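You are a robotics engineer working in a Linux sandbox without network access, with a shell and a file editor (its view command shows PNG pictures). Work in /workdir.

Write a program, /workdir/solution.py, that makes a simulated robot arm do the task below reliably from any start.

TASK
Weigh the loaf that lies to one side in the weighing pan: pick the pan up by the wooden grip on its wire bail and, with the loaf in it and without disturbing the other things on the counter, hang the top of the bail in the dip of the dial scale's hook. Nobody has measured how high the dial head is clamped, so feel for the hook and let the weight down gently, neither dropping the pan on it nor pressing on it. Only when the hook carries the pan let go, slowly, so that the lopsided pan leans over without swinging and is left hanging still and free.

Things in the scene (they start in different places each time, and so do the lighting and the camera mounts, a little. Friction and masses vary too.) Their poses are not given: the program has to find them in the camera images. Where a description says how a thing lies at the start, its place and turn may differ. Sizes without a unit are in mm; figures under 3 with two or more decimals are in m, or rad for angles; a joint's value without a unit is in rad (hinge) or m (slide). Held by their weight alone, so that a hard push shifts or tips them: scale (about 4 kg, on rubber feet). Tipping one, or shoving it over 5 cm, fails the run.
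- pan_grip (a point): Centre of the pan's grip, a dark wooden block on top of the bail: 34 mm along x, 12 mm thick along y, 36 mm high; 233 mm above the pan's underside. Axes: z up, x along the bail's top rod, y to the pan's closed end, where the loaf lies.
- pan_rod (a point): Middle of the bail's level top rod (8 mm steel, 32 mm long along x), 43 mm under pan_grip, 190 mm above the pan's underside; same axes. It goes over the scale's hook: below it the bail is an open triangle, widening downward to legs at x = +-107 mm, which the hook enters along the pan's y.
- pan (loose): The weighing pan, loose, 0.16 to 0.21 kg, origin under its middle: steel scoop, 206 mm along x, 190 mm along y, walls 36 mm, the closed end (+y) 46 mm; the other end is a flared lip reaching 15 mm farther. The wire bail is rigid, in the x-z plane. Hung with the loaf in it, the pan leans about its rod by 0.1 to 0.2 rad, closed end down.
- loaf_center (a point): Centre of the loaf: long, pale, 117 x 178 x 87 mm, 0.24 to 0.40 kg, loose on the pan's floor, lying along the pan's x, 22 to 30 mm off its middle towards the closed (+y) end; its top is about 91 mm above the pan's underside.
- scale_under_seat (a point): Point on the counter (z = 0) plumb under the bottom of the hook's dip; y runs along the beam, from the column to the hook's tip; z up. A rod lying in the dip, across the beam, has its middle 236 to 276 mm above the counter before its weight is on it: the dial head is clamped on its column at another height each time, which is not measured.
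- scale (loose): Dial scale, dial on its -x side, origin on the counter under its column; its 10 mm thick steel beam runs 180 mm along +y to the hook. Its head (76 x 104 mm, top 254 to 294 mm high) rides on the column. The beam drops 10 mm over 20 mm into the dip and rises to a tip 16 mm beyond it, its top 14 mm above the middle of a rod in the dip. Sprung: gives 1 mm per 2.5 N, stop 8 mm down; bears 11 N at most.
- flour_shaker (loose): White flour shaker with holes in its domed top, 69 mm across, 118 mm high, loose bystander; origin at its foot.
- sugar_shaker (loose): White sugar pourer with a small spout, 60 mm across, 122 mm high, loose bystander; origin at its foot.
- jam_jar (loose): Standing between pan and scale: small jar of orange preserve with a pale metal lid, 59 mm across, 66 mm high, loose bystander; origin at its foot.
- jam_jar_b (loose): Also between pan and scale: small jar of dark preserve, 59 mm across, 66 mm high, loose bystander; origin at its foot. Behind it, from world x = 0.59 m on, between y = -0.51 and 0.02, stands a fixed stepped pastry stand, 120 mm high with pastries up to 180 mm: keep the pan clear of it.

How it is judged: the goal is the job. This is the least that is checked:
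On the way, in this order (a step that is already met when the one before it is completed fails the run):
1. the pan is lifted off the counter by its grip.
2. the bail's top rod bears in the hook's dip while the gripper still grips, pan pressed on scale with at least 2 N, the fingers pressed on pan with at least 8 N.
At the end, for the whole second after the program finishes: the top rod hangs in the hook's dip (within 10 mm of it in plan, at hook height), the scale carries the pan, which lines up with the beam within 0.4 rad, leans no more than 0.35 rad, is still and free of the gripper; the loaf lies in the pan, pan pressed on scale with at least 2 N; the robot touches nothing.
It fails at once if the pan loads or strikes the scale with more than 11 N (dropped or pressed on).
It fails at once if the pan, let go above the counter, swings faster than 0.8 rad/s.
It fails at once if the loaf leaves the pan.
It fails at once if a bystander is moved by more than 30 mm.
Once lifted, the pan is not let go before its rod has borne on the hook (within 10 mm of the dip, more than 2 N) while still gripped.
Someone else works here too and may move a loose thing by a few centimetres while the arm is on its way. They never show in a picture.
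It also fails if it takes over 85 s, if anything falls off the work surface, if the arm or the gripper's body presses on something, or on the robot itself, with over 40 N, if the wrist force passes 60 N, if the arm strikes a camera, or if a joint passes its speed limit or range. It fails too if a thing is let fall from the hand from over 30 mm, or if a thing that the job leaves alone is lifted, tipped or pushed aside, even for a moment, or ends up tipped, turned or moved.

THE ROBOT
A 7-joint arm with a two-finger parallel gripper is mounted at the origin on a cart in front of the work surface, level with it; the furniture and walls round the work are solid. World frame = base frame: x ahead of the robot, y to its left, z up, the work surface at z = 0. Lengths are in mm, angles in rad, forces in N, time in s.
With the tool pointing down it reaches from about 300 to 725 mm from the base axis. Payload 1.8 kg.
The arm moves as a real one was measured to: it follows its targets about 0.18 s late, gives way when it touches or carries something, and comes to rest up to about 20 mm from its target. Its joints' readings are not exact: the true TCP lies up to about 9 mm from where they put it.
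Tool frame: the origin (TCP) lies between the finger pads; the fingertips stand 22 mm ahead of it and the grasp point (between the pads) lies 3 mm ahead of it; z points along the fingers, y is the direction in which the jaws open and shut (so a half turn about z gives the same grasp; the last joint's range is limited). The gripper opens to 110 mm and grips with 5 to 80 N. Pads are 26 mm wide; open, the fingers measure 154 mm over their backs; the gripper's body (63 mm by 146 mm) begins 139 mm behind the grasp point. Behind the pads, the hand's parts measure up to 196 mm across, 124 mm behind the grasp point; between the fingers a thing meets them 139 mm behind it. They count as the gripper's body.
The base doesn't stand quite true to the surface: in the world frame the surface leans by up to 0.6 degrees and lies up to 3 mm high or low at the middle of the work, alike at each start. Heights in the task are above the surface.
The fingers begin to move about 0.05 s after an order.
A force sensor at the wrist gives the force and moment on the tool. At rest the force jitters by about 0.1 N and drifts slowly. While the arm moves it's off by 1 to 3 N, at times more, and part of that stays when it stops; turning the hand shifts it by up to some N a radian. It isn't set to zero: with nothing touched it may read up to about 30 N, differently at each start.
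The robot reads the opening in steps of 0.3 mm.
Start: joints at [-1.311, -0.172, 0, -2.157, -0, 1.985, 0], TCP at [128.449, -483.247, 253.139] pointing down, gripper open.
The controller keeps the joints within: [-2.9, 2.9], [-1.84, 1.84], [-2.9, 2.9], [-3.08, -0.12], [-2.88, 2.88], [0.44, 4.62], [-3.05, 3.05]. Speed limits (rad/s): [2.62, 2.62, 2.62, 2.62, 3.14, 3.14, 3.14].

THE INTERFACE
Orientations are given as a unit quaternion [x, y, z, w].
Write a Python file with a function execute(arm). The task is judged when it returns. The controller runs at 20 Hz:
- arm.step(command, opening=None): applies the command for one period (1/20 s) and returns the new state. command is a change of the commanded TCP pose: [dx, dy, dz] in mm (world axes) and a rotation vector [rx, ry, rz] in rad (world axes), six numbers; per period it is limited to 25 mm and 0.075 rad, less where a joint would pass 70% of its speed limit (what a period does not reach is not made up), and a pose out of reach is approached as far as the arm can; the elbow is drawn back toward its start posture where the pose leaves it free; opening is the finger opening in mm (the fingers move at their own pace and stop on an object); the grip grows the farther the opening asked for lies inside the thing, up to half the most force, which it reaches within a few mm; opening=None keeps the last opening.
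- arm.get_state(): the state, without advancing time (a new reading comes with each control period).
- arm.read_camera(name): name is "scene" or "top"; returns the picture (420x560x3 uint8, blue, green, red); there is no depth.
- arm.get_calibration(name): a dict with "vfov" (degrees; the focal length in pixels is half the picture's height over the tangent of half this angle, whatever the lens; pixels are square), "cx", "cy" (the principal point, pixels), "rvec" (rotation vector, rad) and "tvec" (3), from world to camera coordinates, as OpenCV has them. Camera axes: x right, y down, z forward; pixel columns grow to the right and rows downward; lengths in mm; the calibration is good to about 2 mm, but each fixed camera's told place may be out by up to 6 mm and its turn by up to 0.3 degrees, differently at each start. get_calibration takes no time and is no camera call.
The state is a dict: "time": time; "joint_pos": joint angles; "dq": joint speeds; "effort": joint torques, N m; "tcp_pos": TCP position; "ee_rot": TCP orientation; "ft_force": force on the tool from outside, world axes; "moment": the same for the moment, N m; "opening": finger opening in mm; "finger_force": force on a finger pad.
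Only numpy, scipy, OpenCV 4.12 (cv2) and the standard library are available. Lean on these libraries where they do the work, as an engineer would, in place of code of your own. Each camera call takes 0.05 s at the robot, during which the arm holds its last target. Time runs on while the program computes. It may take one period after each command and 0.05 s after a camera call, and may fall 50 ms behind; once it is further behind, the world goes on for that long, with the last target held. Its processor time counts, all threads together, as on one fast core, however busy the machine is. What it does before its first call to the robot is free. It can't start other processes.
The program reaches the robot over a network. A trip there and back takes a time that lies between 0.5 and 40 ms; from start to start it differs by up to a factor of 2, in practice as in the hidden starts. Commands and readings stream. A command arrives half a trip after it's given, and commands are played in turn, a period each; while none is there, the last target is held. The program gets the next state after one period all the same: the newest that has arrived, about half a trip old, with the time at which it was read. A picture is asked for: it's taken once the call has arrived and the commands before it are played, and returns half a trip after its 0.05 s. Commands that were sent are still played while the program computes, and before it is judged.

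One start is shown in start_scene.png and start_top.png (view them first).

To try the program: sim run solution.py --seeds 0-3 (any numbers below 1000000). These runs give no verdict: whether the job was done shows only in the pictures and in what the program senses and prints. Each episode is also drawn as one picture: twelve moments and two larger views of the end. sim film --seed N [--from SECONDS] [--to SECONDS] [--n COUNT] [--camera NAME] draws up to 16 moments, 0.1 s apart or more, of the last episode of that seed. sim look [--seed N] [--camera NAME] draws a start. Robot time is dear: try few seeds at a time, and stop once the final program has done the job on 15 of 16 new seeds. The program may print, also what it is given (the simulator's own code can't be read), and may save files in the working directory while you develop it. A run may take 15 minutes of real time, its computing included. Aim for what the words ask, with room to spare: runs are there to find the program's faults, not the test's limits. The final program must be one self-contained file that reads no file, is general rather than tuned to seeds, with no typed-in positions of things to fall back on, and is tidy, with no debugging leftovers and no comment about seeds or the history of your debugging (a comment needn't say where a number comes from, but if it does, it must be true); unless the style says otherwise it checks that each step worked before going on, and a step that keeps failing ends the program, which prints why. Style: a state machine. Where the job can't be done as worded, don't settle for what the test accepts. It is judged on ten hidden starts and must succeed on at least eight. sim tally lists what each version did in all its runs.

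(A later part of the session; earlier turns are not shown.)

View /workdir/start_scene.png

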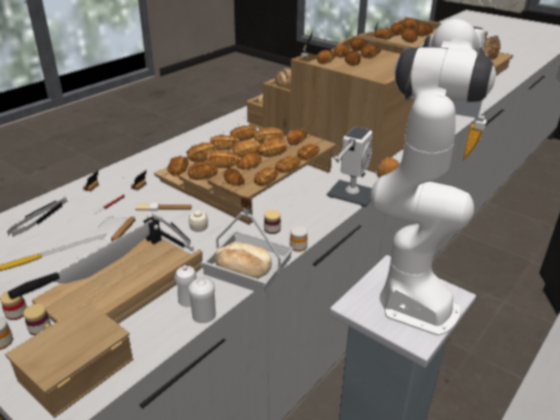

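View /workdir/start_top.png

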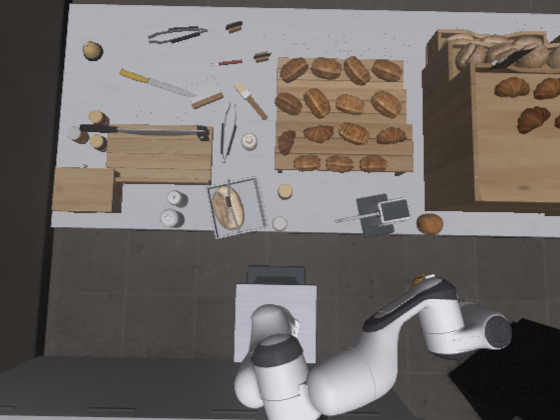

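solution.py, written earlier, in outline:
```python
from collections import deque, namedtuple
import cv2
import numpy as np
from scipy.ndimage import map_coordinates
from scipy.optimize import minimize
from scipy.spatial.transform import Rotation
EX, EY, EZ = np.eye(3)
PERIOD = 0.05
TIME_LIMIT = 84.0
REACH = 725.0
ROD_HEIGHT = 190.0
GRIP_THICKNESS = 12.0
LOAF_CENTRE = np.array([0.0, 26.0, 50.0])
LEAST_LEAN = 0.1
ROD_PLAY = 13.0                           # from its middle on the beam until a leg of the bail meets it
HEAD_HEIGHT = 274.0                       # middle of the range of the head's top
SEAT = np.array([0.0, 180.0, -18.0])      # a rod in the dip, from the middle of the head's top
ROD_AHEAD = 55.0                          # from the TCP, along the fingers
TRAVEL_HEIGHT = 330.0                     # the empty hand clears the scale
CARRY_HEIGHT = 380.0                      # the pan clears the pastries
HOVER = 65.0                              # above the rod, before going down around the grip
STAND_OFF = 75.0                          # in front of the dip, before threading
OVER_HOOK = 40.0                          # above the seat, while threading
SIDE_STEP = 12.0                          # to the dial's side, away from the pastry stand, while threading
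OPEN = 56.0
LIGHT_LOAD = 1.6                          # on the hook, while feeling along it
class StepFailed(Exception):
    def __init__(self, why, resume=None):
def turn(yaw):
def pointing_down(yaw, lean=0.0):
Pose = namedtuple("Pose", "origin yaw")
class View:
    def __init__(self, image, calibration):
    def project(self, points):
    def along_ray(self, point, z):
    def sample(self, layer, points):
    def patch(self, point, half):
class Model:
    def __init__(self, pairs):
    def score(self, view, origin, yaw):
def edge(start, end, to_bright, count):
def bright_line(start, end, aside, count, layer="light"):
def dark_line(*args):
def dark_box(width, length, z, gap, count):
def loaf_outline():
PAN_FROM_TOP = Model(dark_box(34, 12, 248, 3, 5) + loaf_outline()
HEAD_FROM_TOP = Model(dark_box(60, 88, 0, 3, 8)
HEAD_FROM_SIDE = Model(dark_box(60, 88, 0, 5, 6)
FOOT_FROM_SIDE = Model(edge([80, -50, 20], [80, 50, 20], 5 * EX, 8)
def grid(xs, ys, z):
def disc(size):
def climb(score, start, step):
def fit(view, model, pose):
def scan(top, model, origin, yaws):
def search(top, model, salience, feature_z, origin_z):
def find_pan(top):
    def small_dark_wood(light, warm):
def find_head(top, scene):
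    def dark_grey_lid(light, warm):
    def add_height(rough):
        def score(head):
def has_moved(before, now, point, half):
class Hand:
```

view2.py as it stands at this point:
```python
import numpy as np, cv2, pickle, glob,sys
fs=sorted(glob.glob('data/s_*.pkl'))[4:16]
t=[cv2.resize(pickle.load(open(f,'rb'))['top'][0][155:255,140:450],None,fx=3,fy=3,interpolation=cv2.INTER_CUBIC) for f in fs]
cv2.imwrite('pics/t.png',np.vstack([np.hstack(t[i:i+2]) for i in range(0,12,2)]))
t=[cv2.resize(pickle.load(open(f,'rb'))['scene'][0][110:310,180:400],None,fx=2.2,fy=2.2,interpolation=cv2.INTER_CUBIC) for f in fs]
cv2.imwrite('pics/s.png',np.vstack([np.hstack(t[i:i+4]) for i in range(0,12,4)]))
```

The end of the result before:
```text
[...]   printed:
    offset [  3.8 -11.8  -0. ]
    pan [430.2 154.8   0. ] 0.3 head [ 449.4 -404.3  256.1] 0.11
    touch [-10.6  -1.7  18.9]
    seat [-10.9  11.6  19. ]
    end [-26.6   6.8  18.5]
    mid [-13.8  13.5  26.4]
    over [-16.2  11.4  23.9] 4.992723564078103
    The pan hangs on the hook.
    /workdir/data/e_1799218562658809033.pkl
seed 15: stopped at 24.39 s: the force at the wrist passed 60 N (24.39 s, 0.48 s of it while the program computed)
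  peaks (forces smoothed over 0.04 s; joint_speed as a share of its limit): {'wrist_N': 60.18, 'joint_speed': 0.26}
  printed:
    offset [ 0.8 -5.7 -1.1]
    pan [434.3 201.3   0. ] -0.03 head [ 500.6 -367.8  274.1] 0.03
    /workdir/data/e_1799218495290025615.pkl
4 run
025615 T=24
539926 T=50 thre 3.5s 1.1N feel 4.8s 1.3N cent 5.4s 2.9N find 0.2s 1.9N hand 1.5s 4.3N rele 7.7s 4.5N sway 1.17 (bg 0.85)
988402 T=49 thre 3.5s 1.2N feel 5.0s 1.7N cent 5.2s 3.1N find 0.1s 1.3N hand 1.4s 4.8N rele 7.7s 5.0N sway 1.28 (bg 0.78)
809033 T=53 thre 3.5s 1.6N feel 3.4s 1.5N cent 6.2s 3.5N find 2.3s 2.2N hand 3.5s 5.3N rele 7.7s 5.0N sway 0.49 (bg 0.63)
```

```bash
cd /workdir; sim film --seed 15 --from 18 --to 24.4 --n 8; sim film --seed 14 --from 24 --to 55 --n 12; python3 pl.py -4 pics/a.png 15 70;python3 pl.py -1 pics/b.png 20 70; python3 - <<'E'
import pickle,glob,cv2,numpy as np
r=[]
for k in('025615','809033'):
    log,pics=pickle.load(open(glob.glob('/workdir/data/e_*%s.pkl'%k)[0],'rb'))
    print([(p[0],p[1]) for p in pics[:12]]); print(np.round(log[-1]['joint_pos'],2),log[-1]['tcp_pos'])
    r+=[cv2.resize(p[3][100:260,260:420],None,fx=3,fy=3,interpolation=cv2.INTER_CUBIC) for p in pics[:11] if p[1]=='scene' and p[0] in('look_for_hook','carry','hand_over','release','end')]
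r+=[r[0]*0]*8
cv2.imwrite('/workdir/pics/s.png',np.vstack([np.hstack(r[:4]),np.hstack(r[4:8])]))
E
```

View /workdir/pics/s.png

View /workdir/pics/a.png

View /workdir/pics/b.png

```text
picture: /workdir/pics/part_0_15.png
picture: /workdir/pics/part_1_14.png
[('look_for_pan', 'scene'), ('look_for_pan', 'top'), ('approach', 'scene'), ('straddle_grip', 'scene'), ('look_for_hook', 'scene'), ('look_for_hook', 'top'), ('carry', 'scene')]
[-0.11 -0.25 -0.12 -1.93 -0.04  1.69 -0.26] [ 469.53229054 -121.68803878  319.51852086]
[('look_for_pan', 'scene'), ('look_for_pan', 'top'), ('approach', 'scene'), ('straddle_grip', 'scene'), ('look_for_hook', 'scene'), ('look_for_hook', 'top'), ('carry', 'scene'), ('hand_over', 'scene'), ('release', 'scene'), ('end', 'scene'), ('end', 'scene'), ('end', 'scene')]
[-0.48 -0.36  0.04 -2.01 -0.07  1.71 -0.53] [ 410.92254243 -222.26869625  334.80269097]
```

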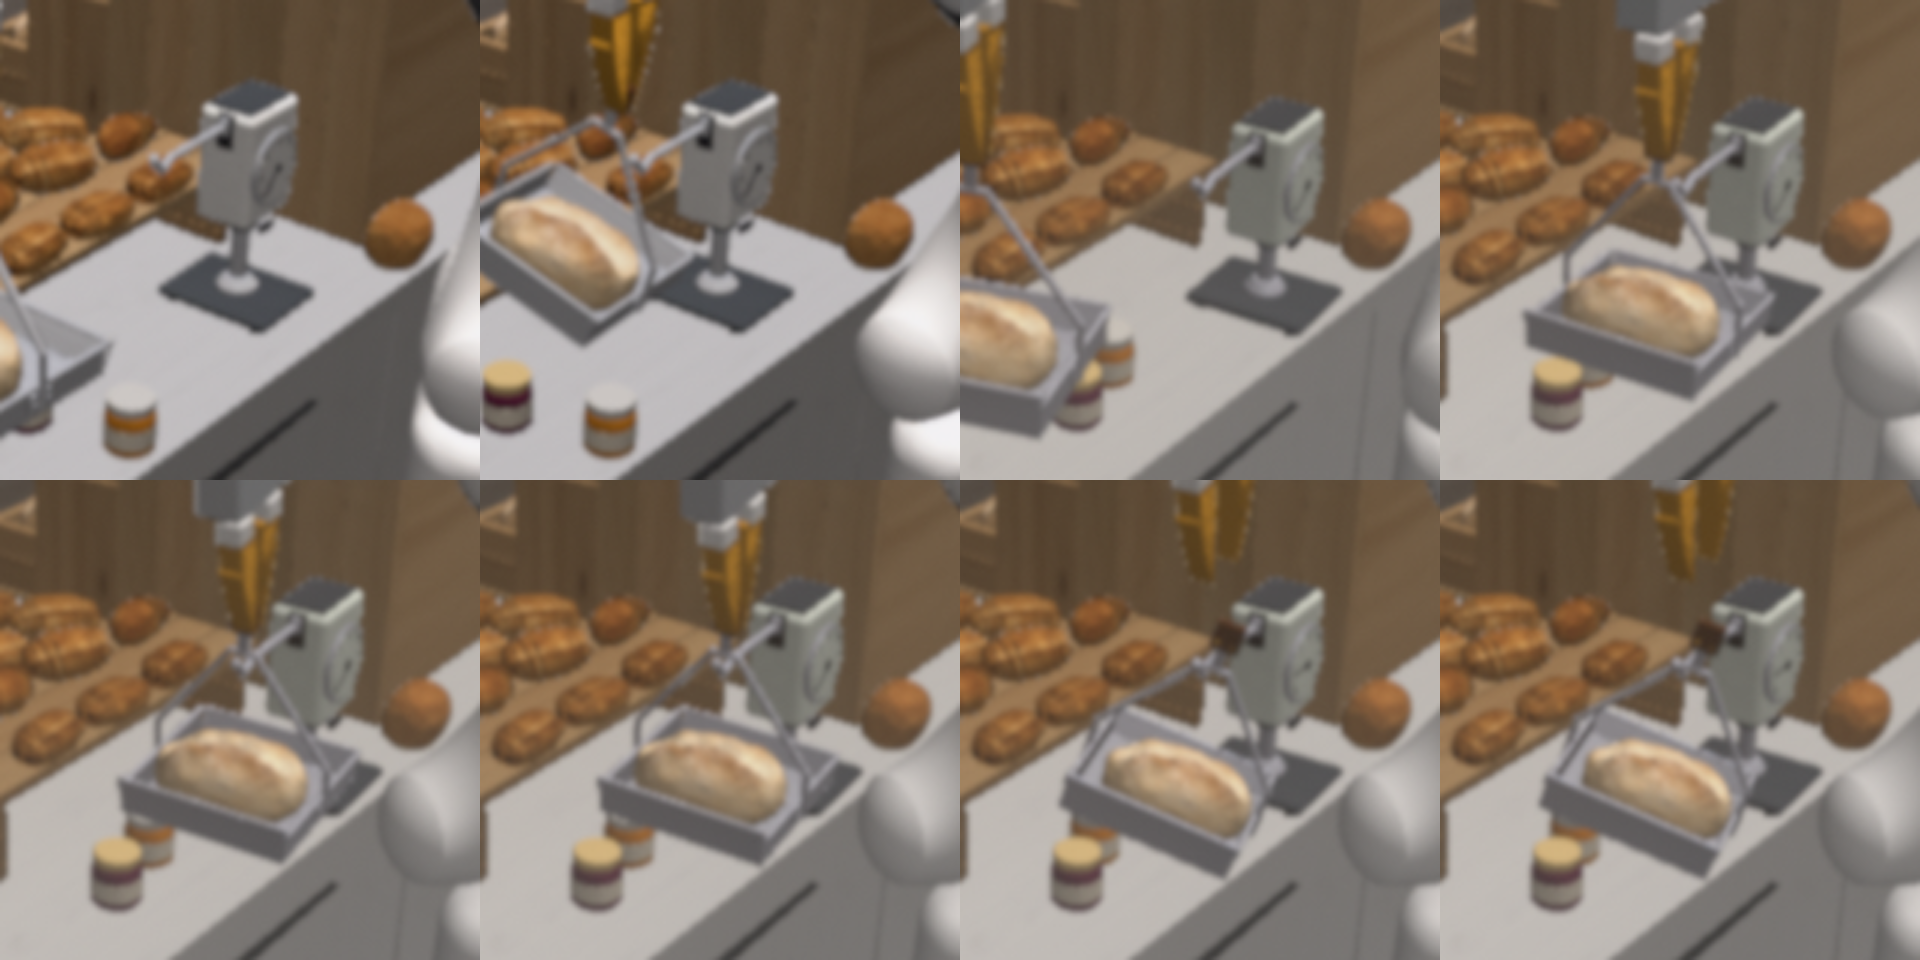

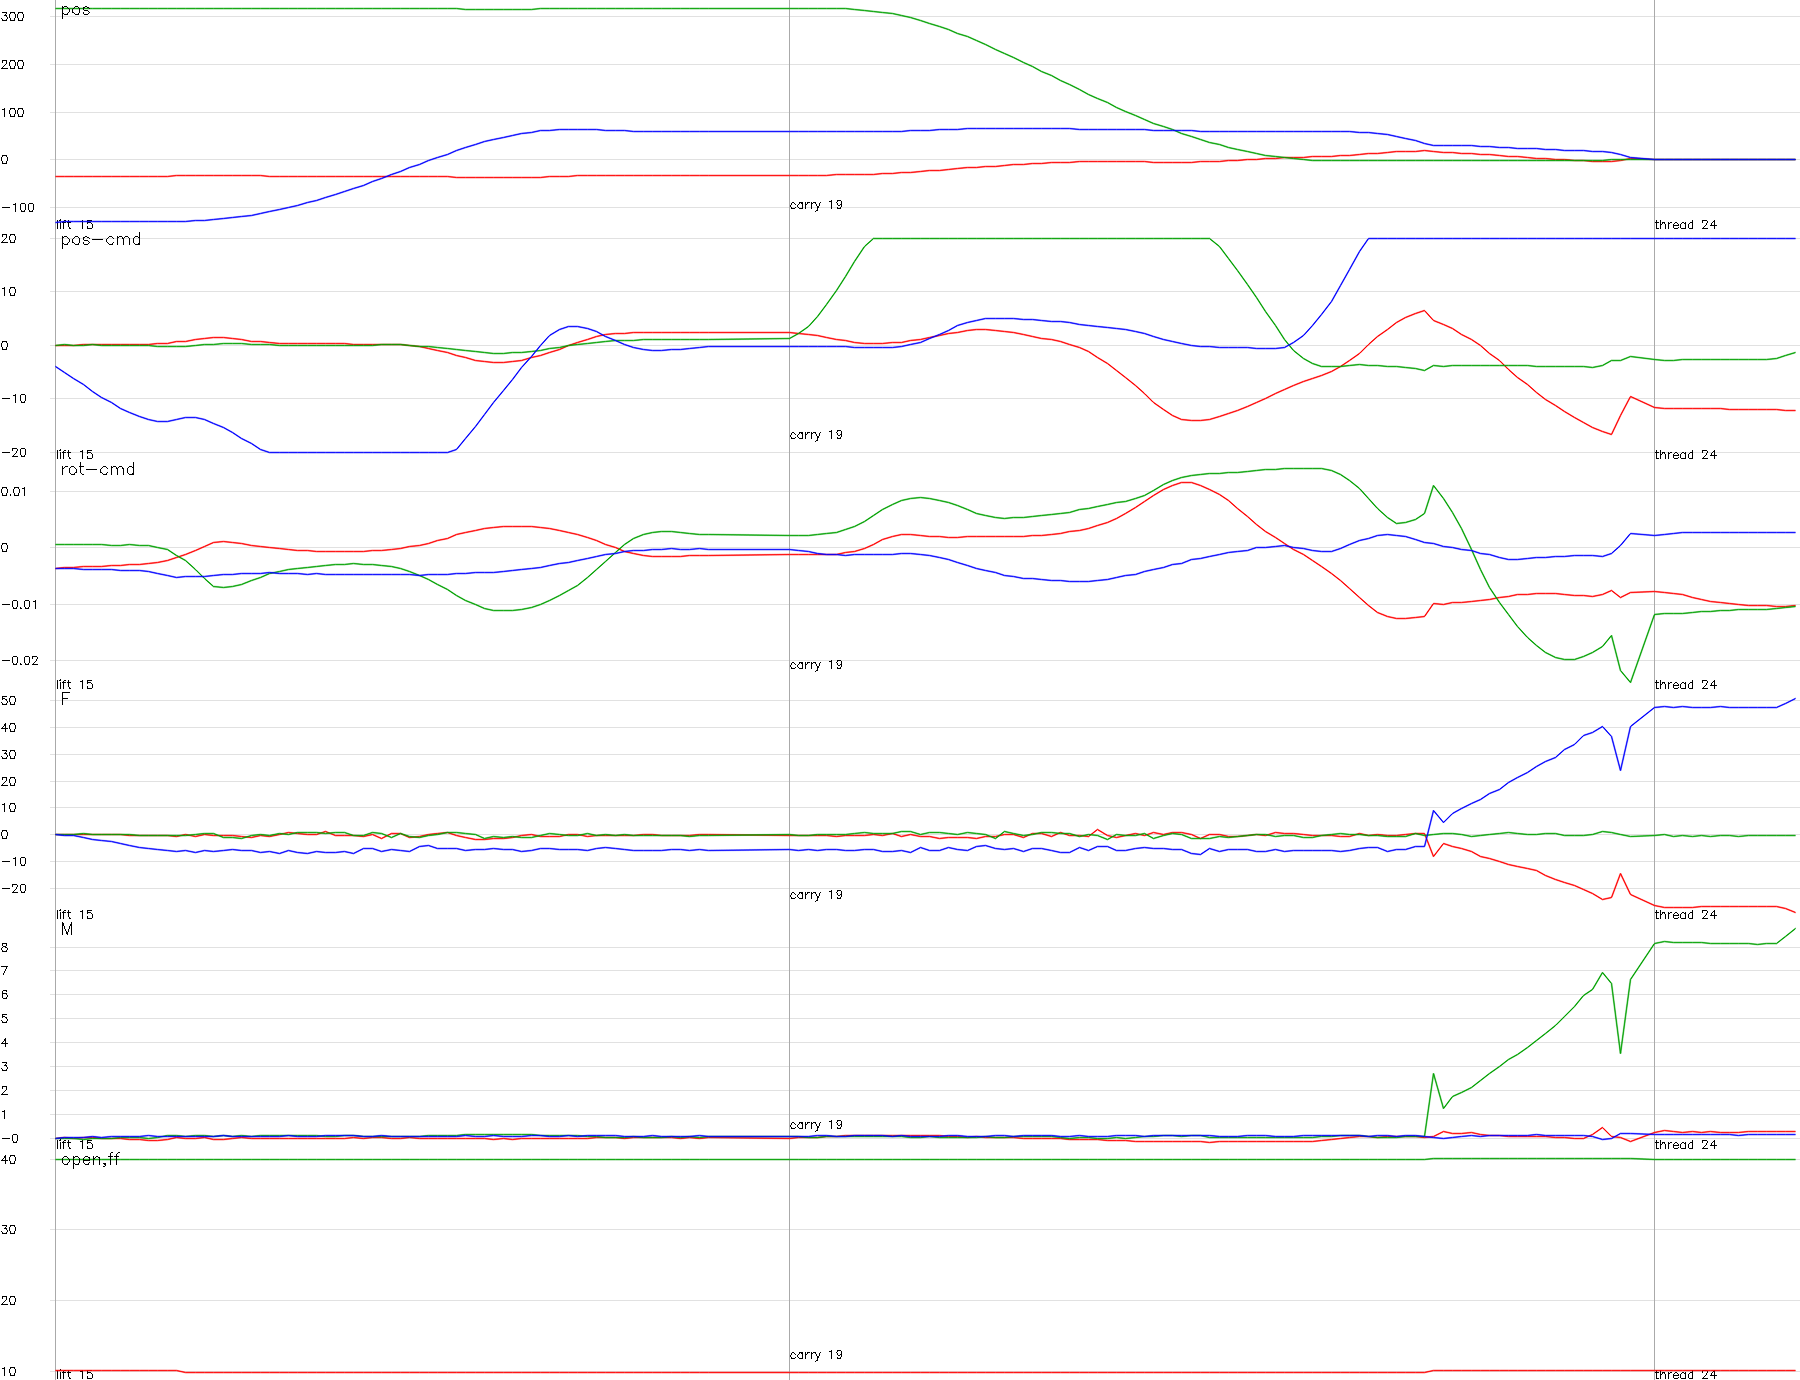

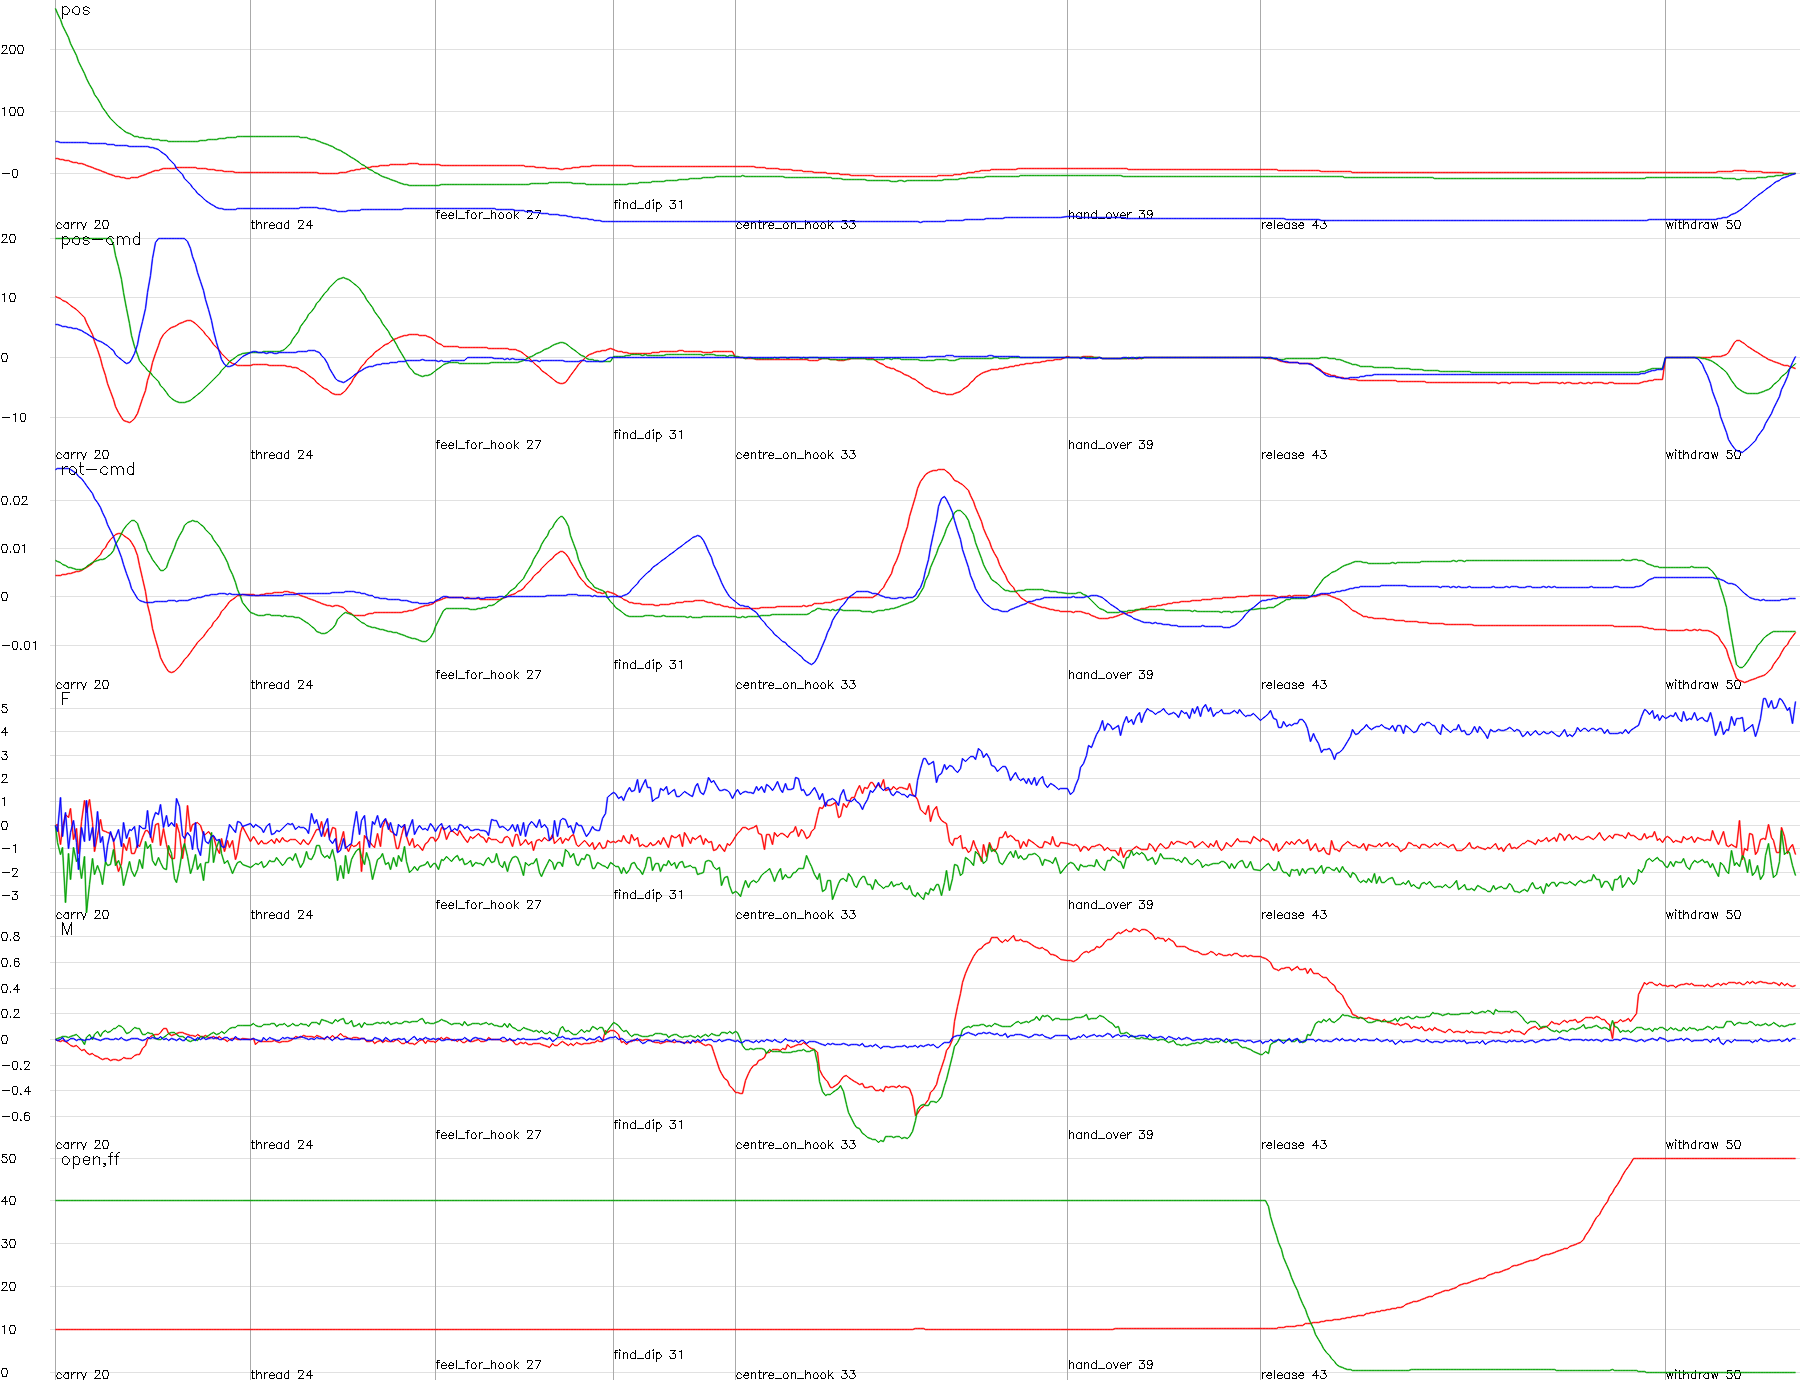

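```bash
cd /workdir; cat > probe2.py <<'E'
import pickle, time
def execute(arm):
    d={}
    for n in ('scene','top'):
        d[n]=[arm.read_camera(n)]; d[n+'_cal']=arm.get_calibration(n)
    f='s_%d.pkl'%time.time_ns(); print(f)
    pickle.dump(d,open('/workdir/data/'+f,'wb'))
E
sim run probe2.py --seeds 100-163 > p2.log; grep -c ran p2.log; head -5 p2.log
cat > lay.py <<'E'
from solution import *
import pickle,glob,re
np.set_printoptions(suppress=True,linewidth=150,precision=0)
seed=dict((f,s) for s,f in re.findall(r'seed (\d+): ran.*?(s_\d+\.pkl)',open('p2.log').read(),re.S))
out=[];R=[]
for f in sorted(glob.glob('data/s_*.pkl')):
    d=pickle.load(open(f,'rb'));T=View(d['top'][0],d['top_cal']);S=View(d['scene'][0],d['scene_cal'])
    p,q=find_pan(T);h,a,b=find_head(T,S);seat=h.origin+turn(h.yaw)@SEAT
    P=grid(np.arange(680,320,-2.),np.arange(120,-400,-2.),66.);uv=T.project(P).astype('f4');im=cv2.remap(T.image,uv[...,0],uv[...,1],cv2.INTER_CUBIC)
    for yy,c in((95,(0,0,255)),(67,(0,255,0))):
        C=seat+np.array([[-103,-110,0],[103,-110,0],[103,yy,0],[-103,yy,0]])@turn(h.yaw).T
        cv2.polylines(im,[np.c_[(120-C[:,1])/2,(680-C[:,0])/2].astype('i4')],True,c)
    n=seed.get(f[5:],'?');cv2.putText(im,'%s x%.0f H%.0f'%(n,seat[0],seat[2]),(2,175),0,.5,(0,255,255));out.append(im)
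    print(n,p.origin[:2],round(p.yaw,2),round(q,2),seat,round(h.yaw,2),round(a,2),round(b,2));R.append((n,f,p,h))
pickle.dump([(n,f,tuple(p),tuple(h)) for n,f,p,h in R],open('lay.pkl','wb'))
cv2.imwrite('pics/t.png',np.vstack([np.hstack(out[i:i+8]) for i in range(0,80,8)]))
E
python3 lay.py
```

View /workdir/pics/t.png

```text
64
seed 100: ran (1.48 s)
  peaks (forces smoothed over 0.04 s; joint_speed as a share of its limit): {'wrist_N': 0.06, 'joint_speed': 0.0}
  printed:
    s_1799218660676263257.pkl
seed 101: ran (1.47 s)
? [439. 168.] 0.15 0.37 [ 388. -272.  240.] 0.2 0.43 0.29
? [439. 177.] 0.08 0.44 [ 384. -226.  235.] 0.29 0.42 0.26
? [452. 143.] -0.14 0.4 [ 425. -259.  259.] 0.04 0.41 0.3
? [436. 190.] -0.04 0.41 [ 379. -242.  250.] 0.3 0.44 0.25
? [432. 193.] 0.23 0.4 [ 451. -247.  274.] 0.05 0.47 0.3
? [434. 211.] 0.22 0.43 [ 458. -241.  260.] 0.03 0.45 0.31
? [442. 192.] 0.12 0.35 [ 413. -257.  278.] 0.13 0.43 0.32
? [439. 165.] -0.27 0.38 [ 453. -202.  238.] 0.1 0.46 0.35
? [433. 198.] -0.05 0.4 [ 473. -267.  256.] 0.06 0.37 0.28
? [431. 205.] 0.17 0.41 [ 452. -195.  241.] 0.19 0.47 0.31
? [438. 165.] -0.23 0.4 [ 384. -221.  273.] 0.25 0.51 0.32
? [458. 137.] -0.07 0.43 [ 447. -189.  238.] 0.03 0.47 0.34
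? [460. 191.] 0.25 0.37 [ 443. -271.  239.] 0.09 0.43 0.33
? [430. 155.] 0.3 0.41 [ 430. -225.  238.] 0.11 0.45 0.31
? [434. 201.] -0.03 0.37 [ 495. -188.  256.] 0.03 0.47 0.34
? [435. 197.] 0.23 0.4 [ 414. -209.  250.] 0.06 0.48 0.33
101 [442. 172.] -0.02 0.41 [ 422. -242.  247.] 0.21 0.49 0.33
102 [446. 222.] 0.3 0.37 [ 415. -238.  262.] 0.09 0.41 0.29
103 [431. 163.] 0.14 0.4 [ 381. -258.  271.] 0.28 0.45 0.27
100 [440. 170.] 0.28 0.34 [ 380. -249.  240.] 0.26 0.42 0.29
104 [444. 159.] -0.14 0.4 [ 410. -248.  249.] 0.11 0.41 0.28
105 [439. 224.] 0.07 0.41 [ 436. -197.  252.] 0.16 0.43 0.29
107 [427. 160.] -0.2 0.43 [ 395. -256.  255.] 0.24 0.52 0.32
106 [431. 151.] -0.09 0.43 [ 454. -223.  276.] 0.17 0.47 0.35
108 [430. 168.] -0.03 0.41 [ 479. -190.  245.] 0.11 0.42 0.3
109 [434. 127.] 0.03 0.46 [ 450. -193.  259.] 0.12 0.5 0.35
111 [438. 166.] -0.19 0.41 [ 452. -254.  239.] 0.08 0.46 0.35
110 [433. 214.] 0.13 0.39 [ 389. -225.  250.] 0.13 0.42 0.31
112 [452. 146.] -0.07 0.4 [ 419. -273.  241.] 0.1 0.42 0.31
113 [459. 178.] -0.28 0.39 [ 389. -267.  254.] 0.2 0.45 0.27
114 [437. 160.] 0.24 0.37 [ 416. -254.  260.] 0.23 0.48 0.29
115 [428. 188.] -0.17 0.37 [ 391. -245.  237.] 0.26 0.41 0.28
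116 [443. 159.] -0.12 0.36 [ 369. -218.  255.] 0.3 0.35 0.28
117 [450. 155.] -0.27 0.38 [ 381. -283.  268.] 0.32 0.46 0.25
118 [431. 195.] -0.04 0.39 [ 477. -218.  254.] 0.07 0.41 0.29
119 [431. 189.] 0.03 0.42 [ 449. -243.  265.] 0.06 0.51 0.33
120 [442. 174.] 0.29 0.4 [ 416. -248.  259.] 0.21 0.51 0.35
121 [444. 164.] -0.17 0.34 [ 399. -268.  259.] 0.2 0.33 0.28
122 [433. 204.] 0.24 0.34 [ 456. -211.  268.] 0.08 0.42 0.31
123 [453. 160.] -0.25 0.37 [ 417. -215.  270.] 0.08 0.44 0.3
124 [461. 139.] -0.03 0.4 [ 449. -214.  262.] 0.24 0.44 0.3
125 [448. 139.] -0.17 0.35 [ 431. -248.  274.] 0.15 0.46 0.32
126 [432. 210.] 0.02 0.4 [ 349. -212.  227.] 0.31 0.46 0.27
127 [443. 230.] 0.23 0.43 [ 441. -260.  263.] 0.09 0.44 0.3
128 [440. 142.] 0.1 0.4 [ 405. -220.  252.] 0.09 0.43 0.3
129 [438. 145.] -0.25 0.42 [ 407. -273.  239.] 0.07 0.44 0.28
130 [443. 177.] 0.26 0.43 [ 388. -261.  270.] 0.22 0.44 0.26
131 [441. 163.] 0.14 0.43 [ 389. -236.  239.] 0.28 0.47 0.3
132 [448. 176.] 0.29 0.43 [ 375. -233.  268.] 0.3 0.48 0.32
133 [438. 213.] 0.04 0.37 [ 449. -226.  258.] 0.19 0.46 0.32
134 [436. 199.] 0.26 0.4 [ 347. -240.  240.] 0.31 0.5 0.34
135 [430. 216.] 0.22 0.37 [ 381. -273.  244.] 0.3 0.34 0.23
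137 [434. 185.] -0.25 0.39 [ 415. -257.  255.] 0.2 0.47 0.3
136 [446. 202.] 0.07 0.36 [ 391. -270.  258.] 0.19 0.43 0.27
138 [444. 186.] -0.25 0.34 [ 384. -239.  270.] 0.31 0.42 0.29
139 [436. 199.] 0.21 0.37 [ 470. -278.  273.] 0.04 0.45 0.33
140 [439. 173.] -0.2 0.37 [ 472. -214.  259.] 0.07 0.48 0.27
141 [442. 157.] 0.02 0.42 [ 438. -157.  253.] 0.05 0.48 0.34
142 [449. 148.] -0.1 0.4 [ 347. -268.  253.] 0.3 0.49 0.3
143 [450. 165.] -0.02 0.36 [ 394. -215.  266.] 0.22 0.44 0.32
144 [422. 225.] 0.01 0.34 [ 467. -247.  246.] 0.03 0.41 0.3
145 [440. 153.] -0.14 0.4 [ 456. -214.  271.] 0.08 0.5 0.36
146 [431. 137.] -0.24 0.38 [ 482. -203.  270.] 0.11 0.42 0.25
147 [433. 129.] -0.06 0.43 [ 439. -208.  268.] 0.19 0.5 0.35
148 [428. 170.] 0.13 0.42 [ 391. -242.  258.] 0.16 0.44 0.26
149 [428. 173.] 0.12 0.42 [ 373. -268.  252.] 0.24 0.43 0.27
150 [444. 141.] -0.09 0.45 [ 396. -216.  268.] 0.14 0.46 0.32
151 [431. 200.] 0.07 0.32 [ 402. -204.  255.] 0.33 0.46 0.28
152 [423. 158.] 0.13 0.42 [ 427. -227.  252.] 0.1 0.51 0.33
153 [453. 166.] 0.26 0.38 [ 408. -256.  250.] 0.28 0.44 0.27
154 [423. 179.] 0.24 0.41 [ 451. -247.  270.] 0.09 0.47 0.32
155 [447. 147.] -0.08 0.42 [ 391. -222.  246.] 0.21 0.52 0.33
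156 [430. 193.] -0.27 0.37 [ 389. -261.  257.] 0.21 0.37 0.25
157 [441. 134.] 0.17 0.42 [ 433. -221.  273.] 0.24 0.47 0.29
158 [450. 153.] -0.21 0.34 [ 424. -272.  263.] 0.19 0.38 0.27
159 [424. 150.] -0.2 0.4 [ 399. -233.  239.] 0.17 0.43 0.27
160 [433. 155.] -0.01 0.4 [ 394. -248.  260.] 0.21 0.49 0.29
161 [436. 208.] -0.02 0.42 [ 421. -227.  260.] 0.09 0.45 0.27
162 [438. 152.] 0.07 0.42 [ 359. -255.  223.] 0.23 0.45 0.25
163 [445. 162.] 0.01 0.43 [ 423. -278.  246.] 0.25 0.47 0.28
```

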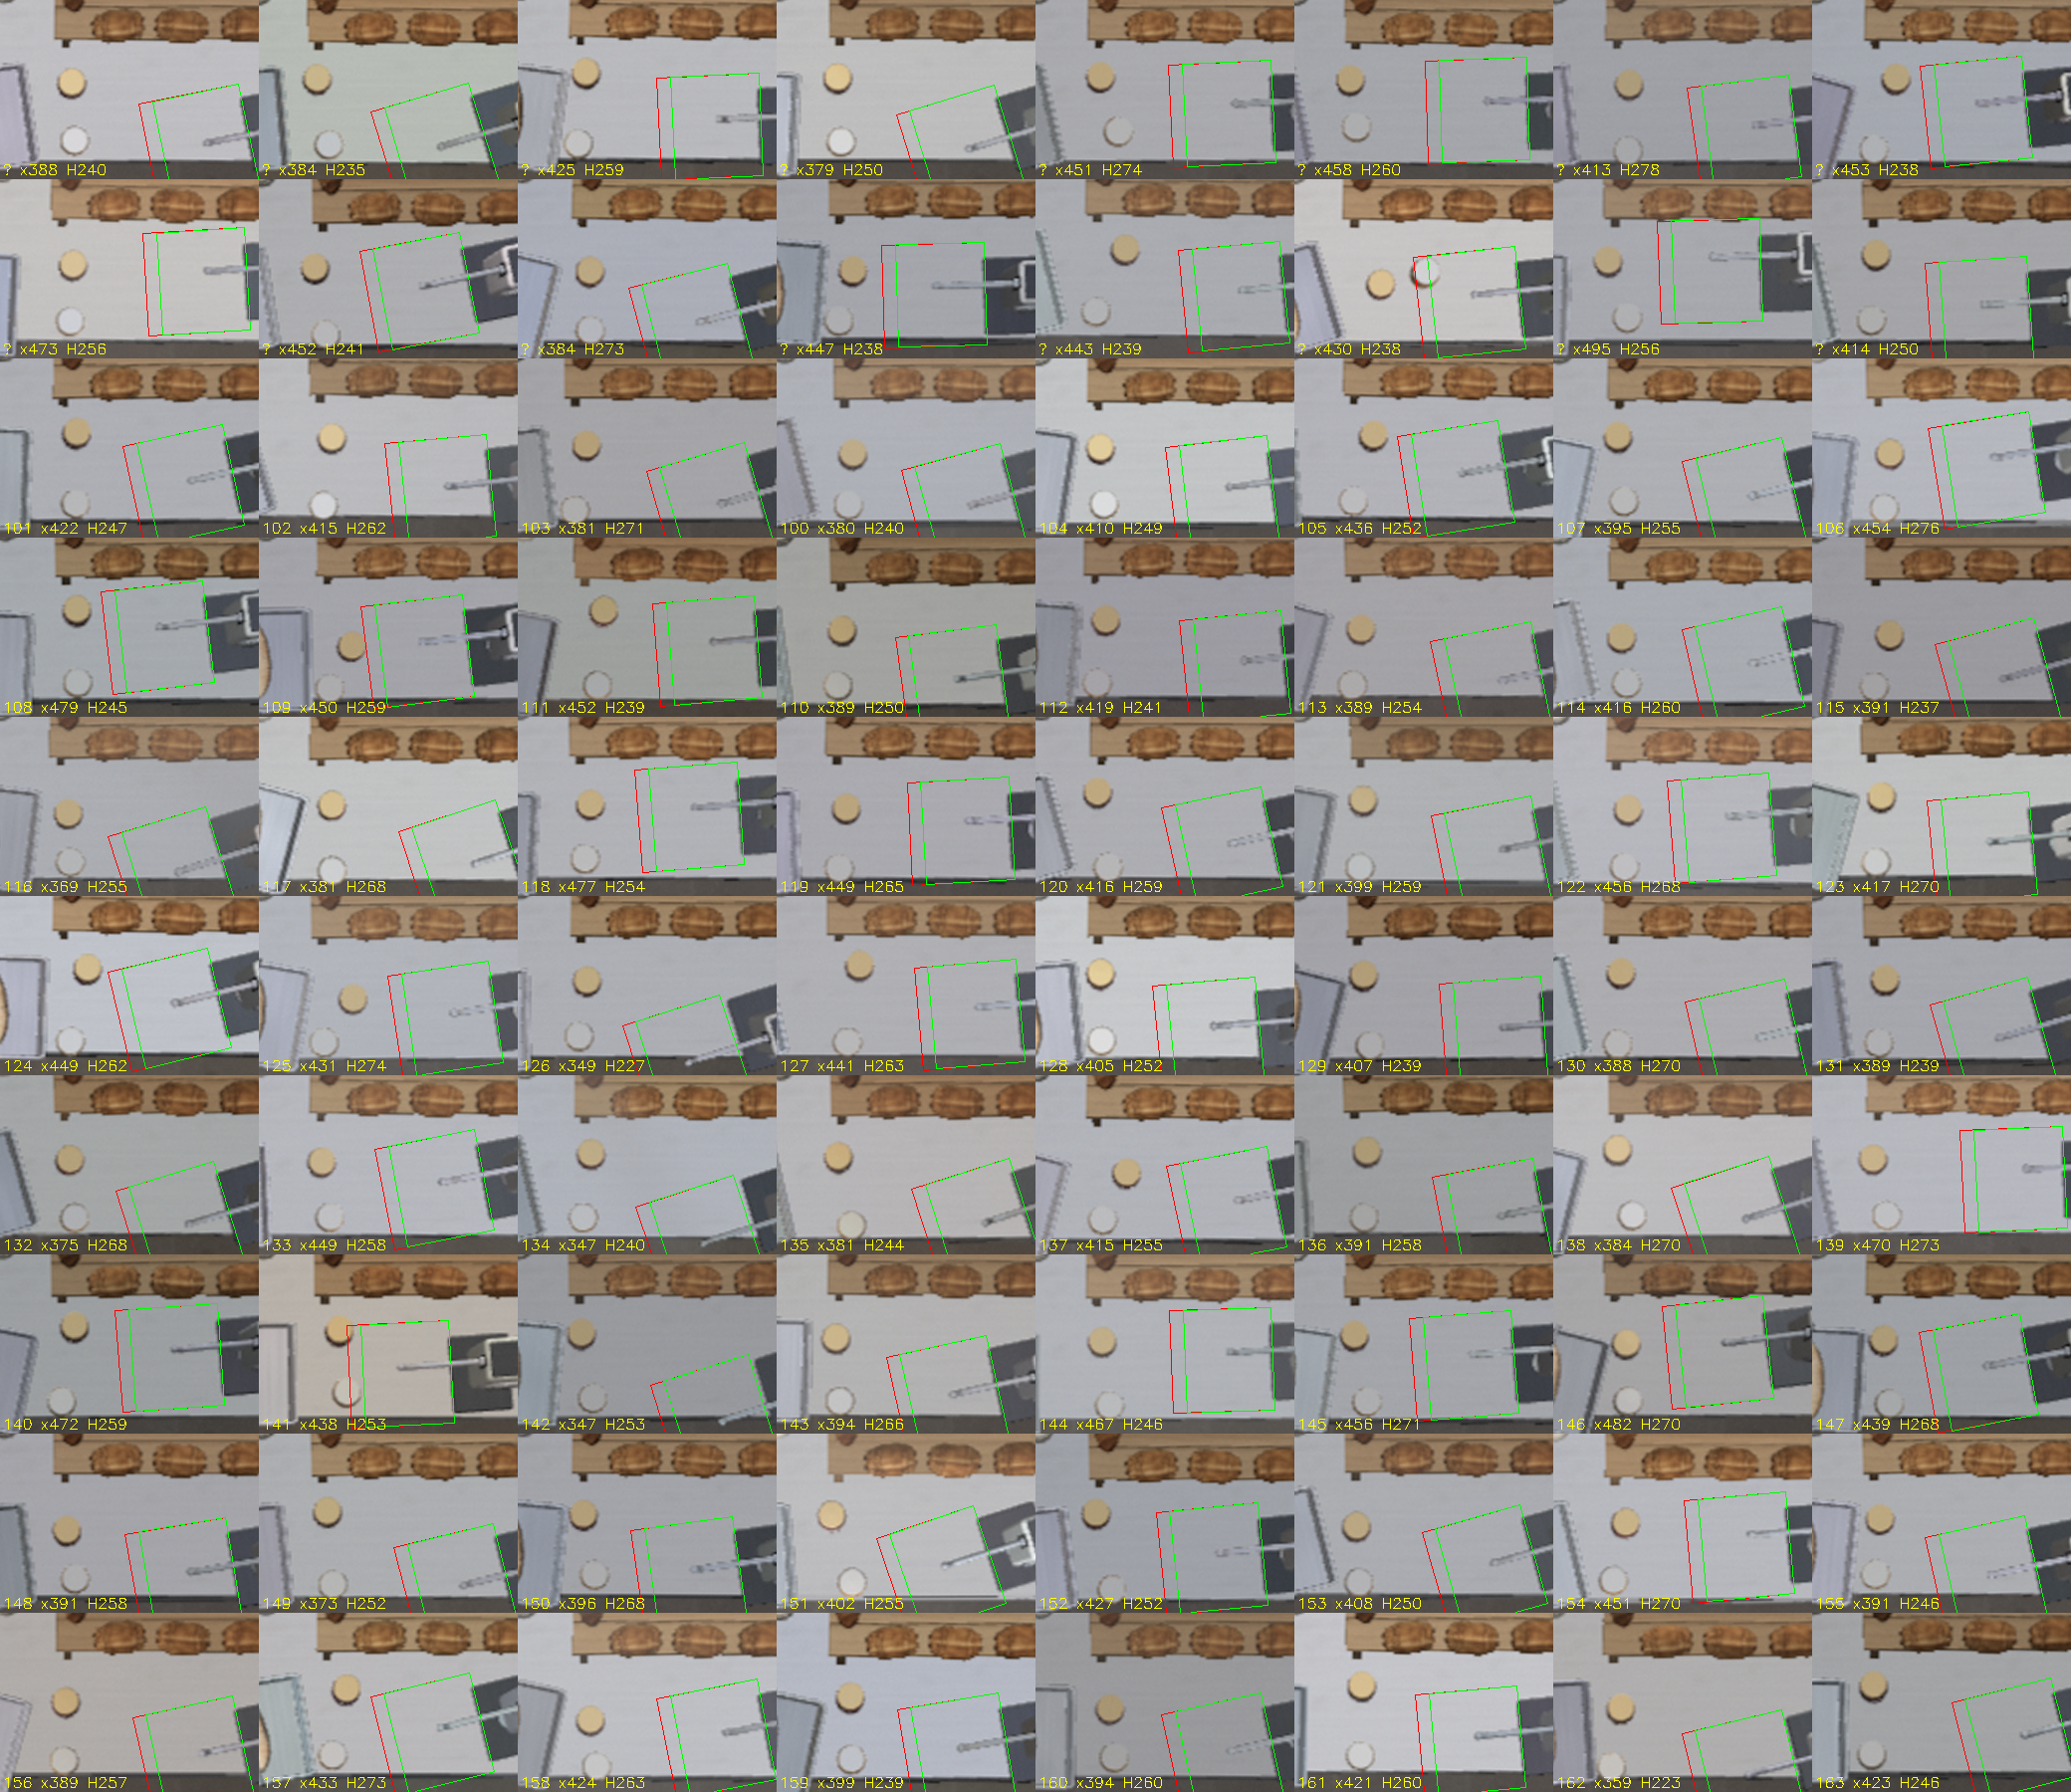

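```bash
cd /workdir; cat > room.py <<'E'
from solution import *
import pickle
M=Model([("warm",np.linspace([3,-470,120],[3,-20,120],60),np.linspace([-3,-470,120],[-3,-20,120],60))])
o=[]
for n,f,p,h in pickle.load(open('lay.pkl','rb')):
    d=pickle.load(open(f,'rb'));T=View(d['top'][0],d['top_cal']);h=Pose(*h);seat=h.origin+turn(h.yaw)@SEAT
    xs=np.arange(570,610,.5);s=M.score(T,np.outer(xs,EX),0);e=xs[s.argmax()]
    o.append((e-seat[0]-111*np.cos(h.yaw),e,s.max(),seat[0],seat[2],h.yaw,n))
print(np.mean([a[1] for a in o]),np.std([a[1] for a in o]),min(a[2] for a in o))
for a in sorted(o)[:22]: print(np.round(a[:6],2).tolist(),a[6])
E
python3 room.py; sim look --seed 146 --camera scene; python3 - <<'E'
import cv2,glob,os
f=max(glob.glob('/workdir/pics/*.png'),key=os.path.getmtime);im=cv2.imread(f);print(f,im.shape)
cv2.imwrite('/workdir/pics/s.png',cv2.resize(im[100:260,190:400],None,fx=6,fy=6,interpolation=cv2.INTER_CUBIC))
E
```

View /workdir/pics/s.png

```text
588.1125 4.41019769965021 0.3643323
[-15.67, 590.5, 0.44, 495.22, 256.16, 0.03] ?
[-2.54, 590.0, 0.38, 482.17, 270.09, 0.11] 146
[0.88, 590.0, 0.52, 478.84, 244.6, 0.11] 108
[1.02, 589.0, 0.5, 477.28, 254.45, 0.07] 118
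[3.63, 581.5, 0.41, 466.94, 246.22, 0.03] 144
[4.58, 587.0, 0.47, 471.68, 258.86, 0.07] 140
[4.66, 588.5, 0.46, 473.03, 256.3, 0.06] ?
[13.16, 579.5, 0.42, 455.67, 267.58, 0.08] 122
[13.83, 582.5, 0.51, 457.72, 260.42, 0.03] ?
[14.12, 595.0, 0.45, 470.0, 273.18, 0.04] 139
[15.22, 581.5, 0.5, 455.6, 271.19, 0.08] 145
[18.83, 580.5, 0.49, 451.15, 269.97, 0.09] 154
[20.99, 581.5, 0.51, 451.55, 241.15, 0.19] ?
[23.71, 587.5, 0.53, 453.38, 237.79, 0.1] ?
[24.21, 586.5, 0.51, 451.69, 239.44, 0.08] 111
[24.66, 588.0, 0.5, 453.85, 276.38, 0.17] 106
[26.97, 589.0, 0.5, 451.16, 273.87, 0.05] ?
[28.68, 589.0, 0.5, 449.5, 264.87, 0.06] 119
[30.4, 590.5, 0.49, 449.89, 258.67, 0.12] 109
[34.46, 592.0, 0.45, 448.59, 258.0, 0.19] 133
[36.66, 586.0, 0.47, 438.5, 253.0, 0.05] 141
[36.87, 595.0, 0.51, 447.18, 238.45, 0.03] ?
picture: /workdir/pics/look_1.png
/workdir/pics/look_1.png (420, 560, 3)
```

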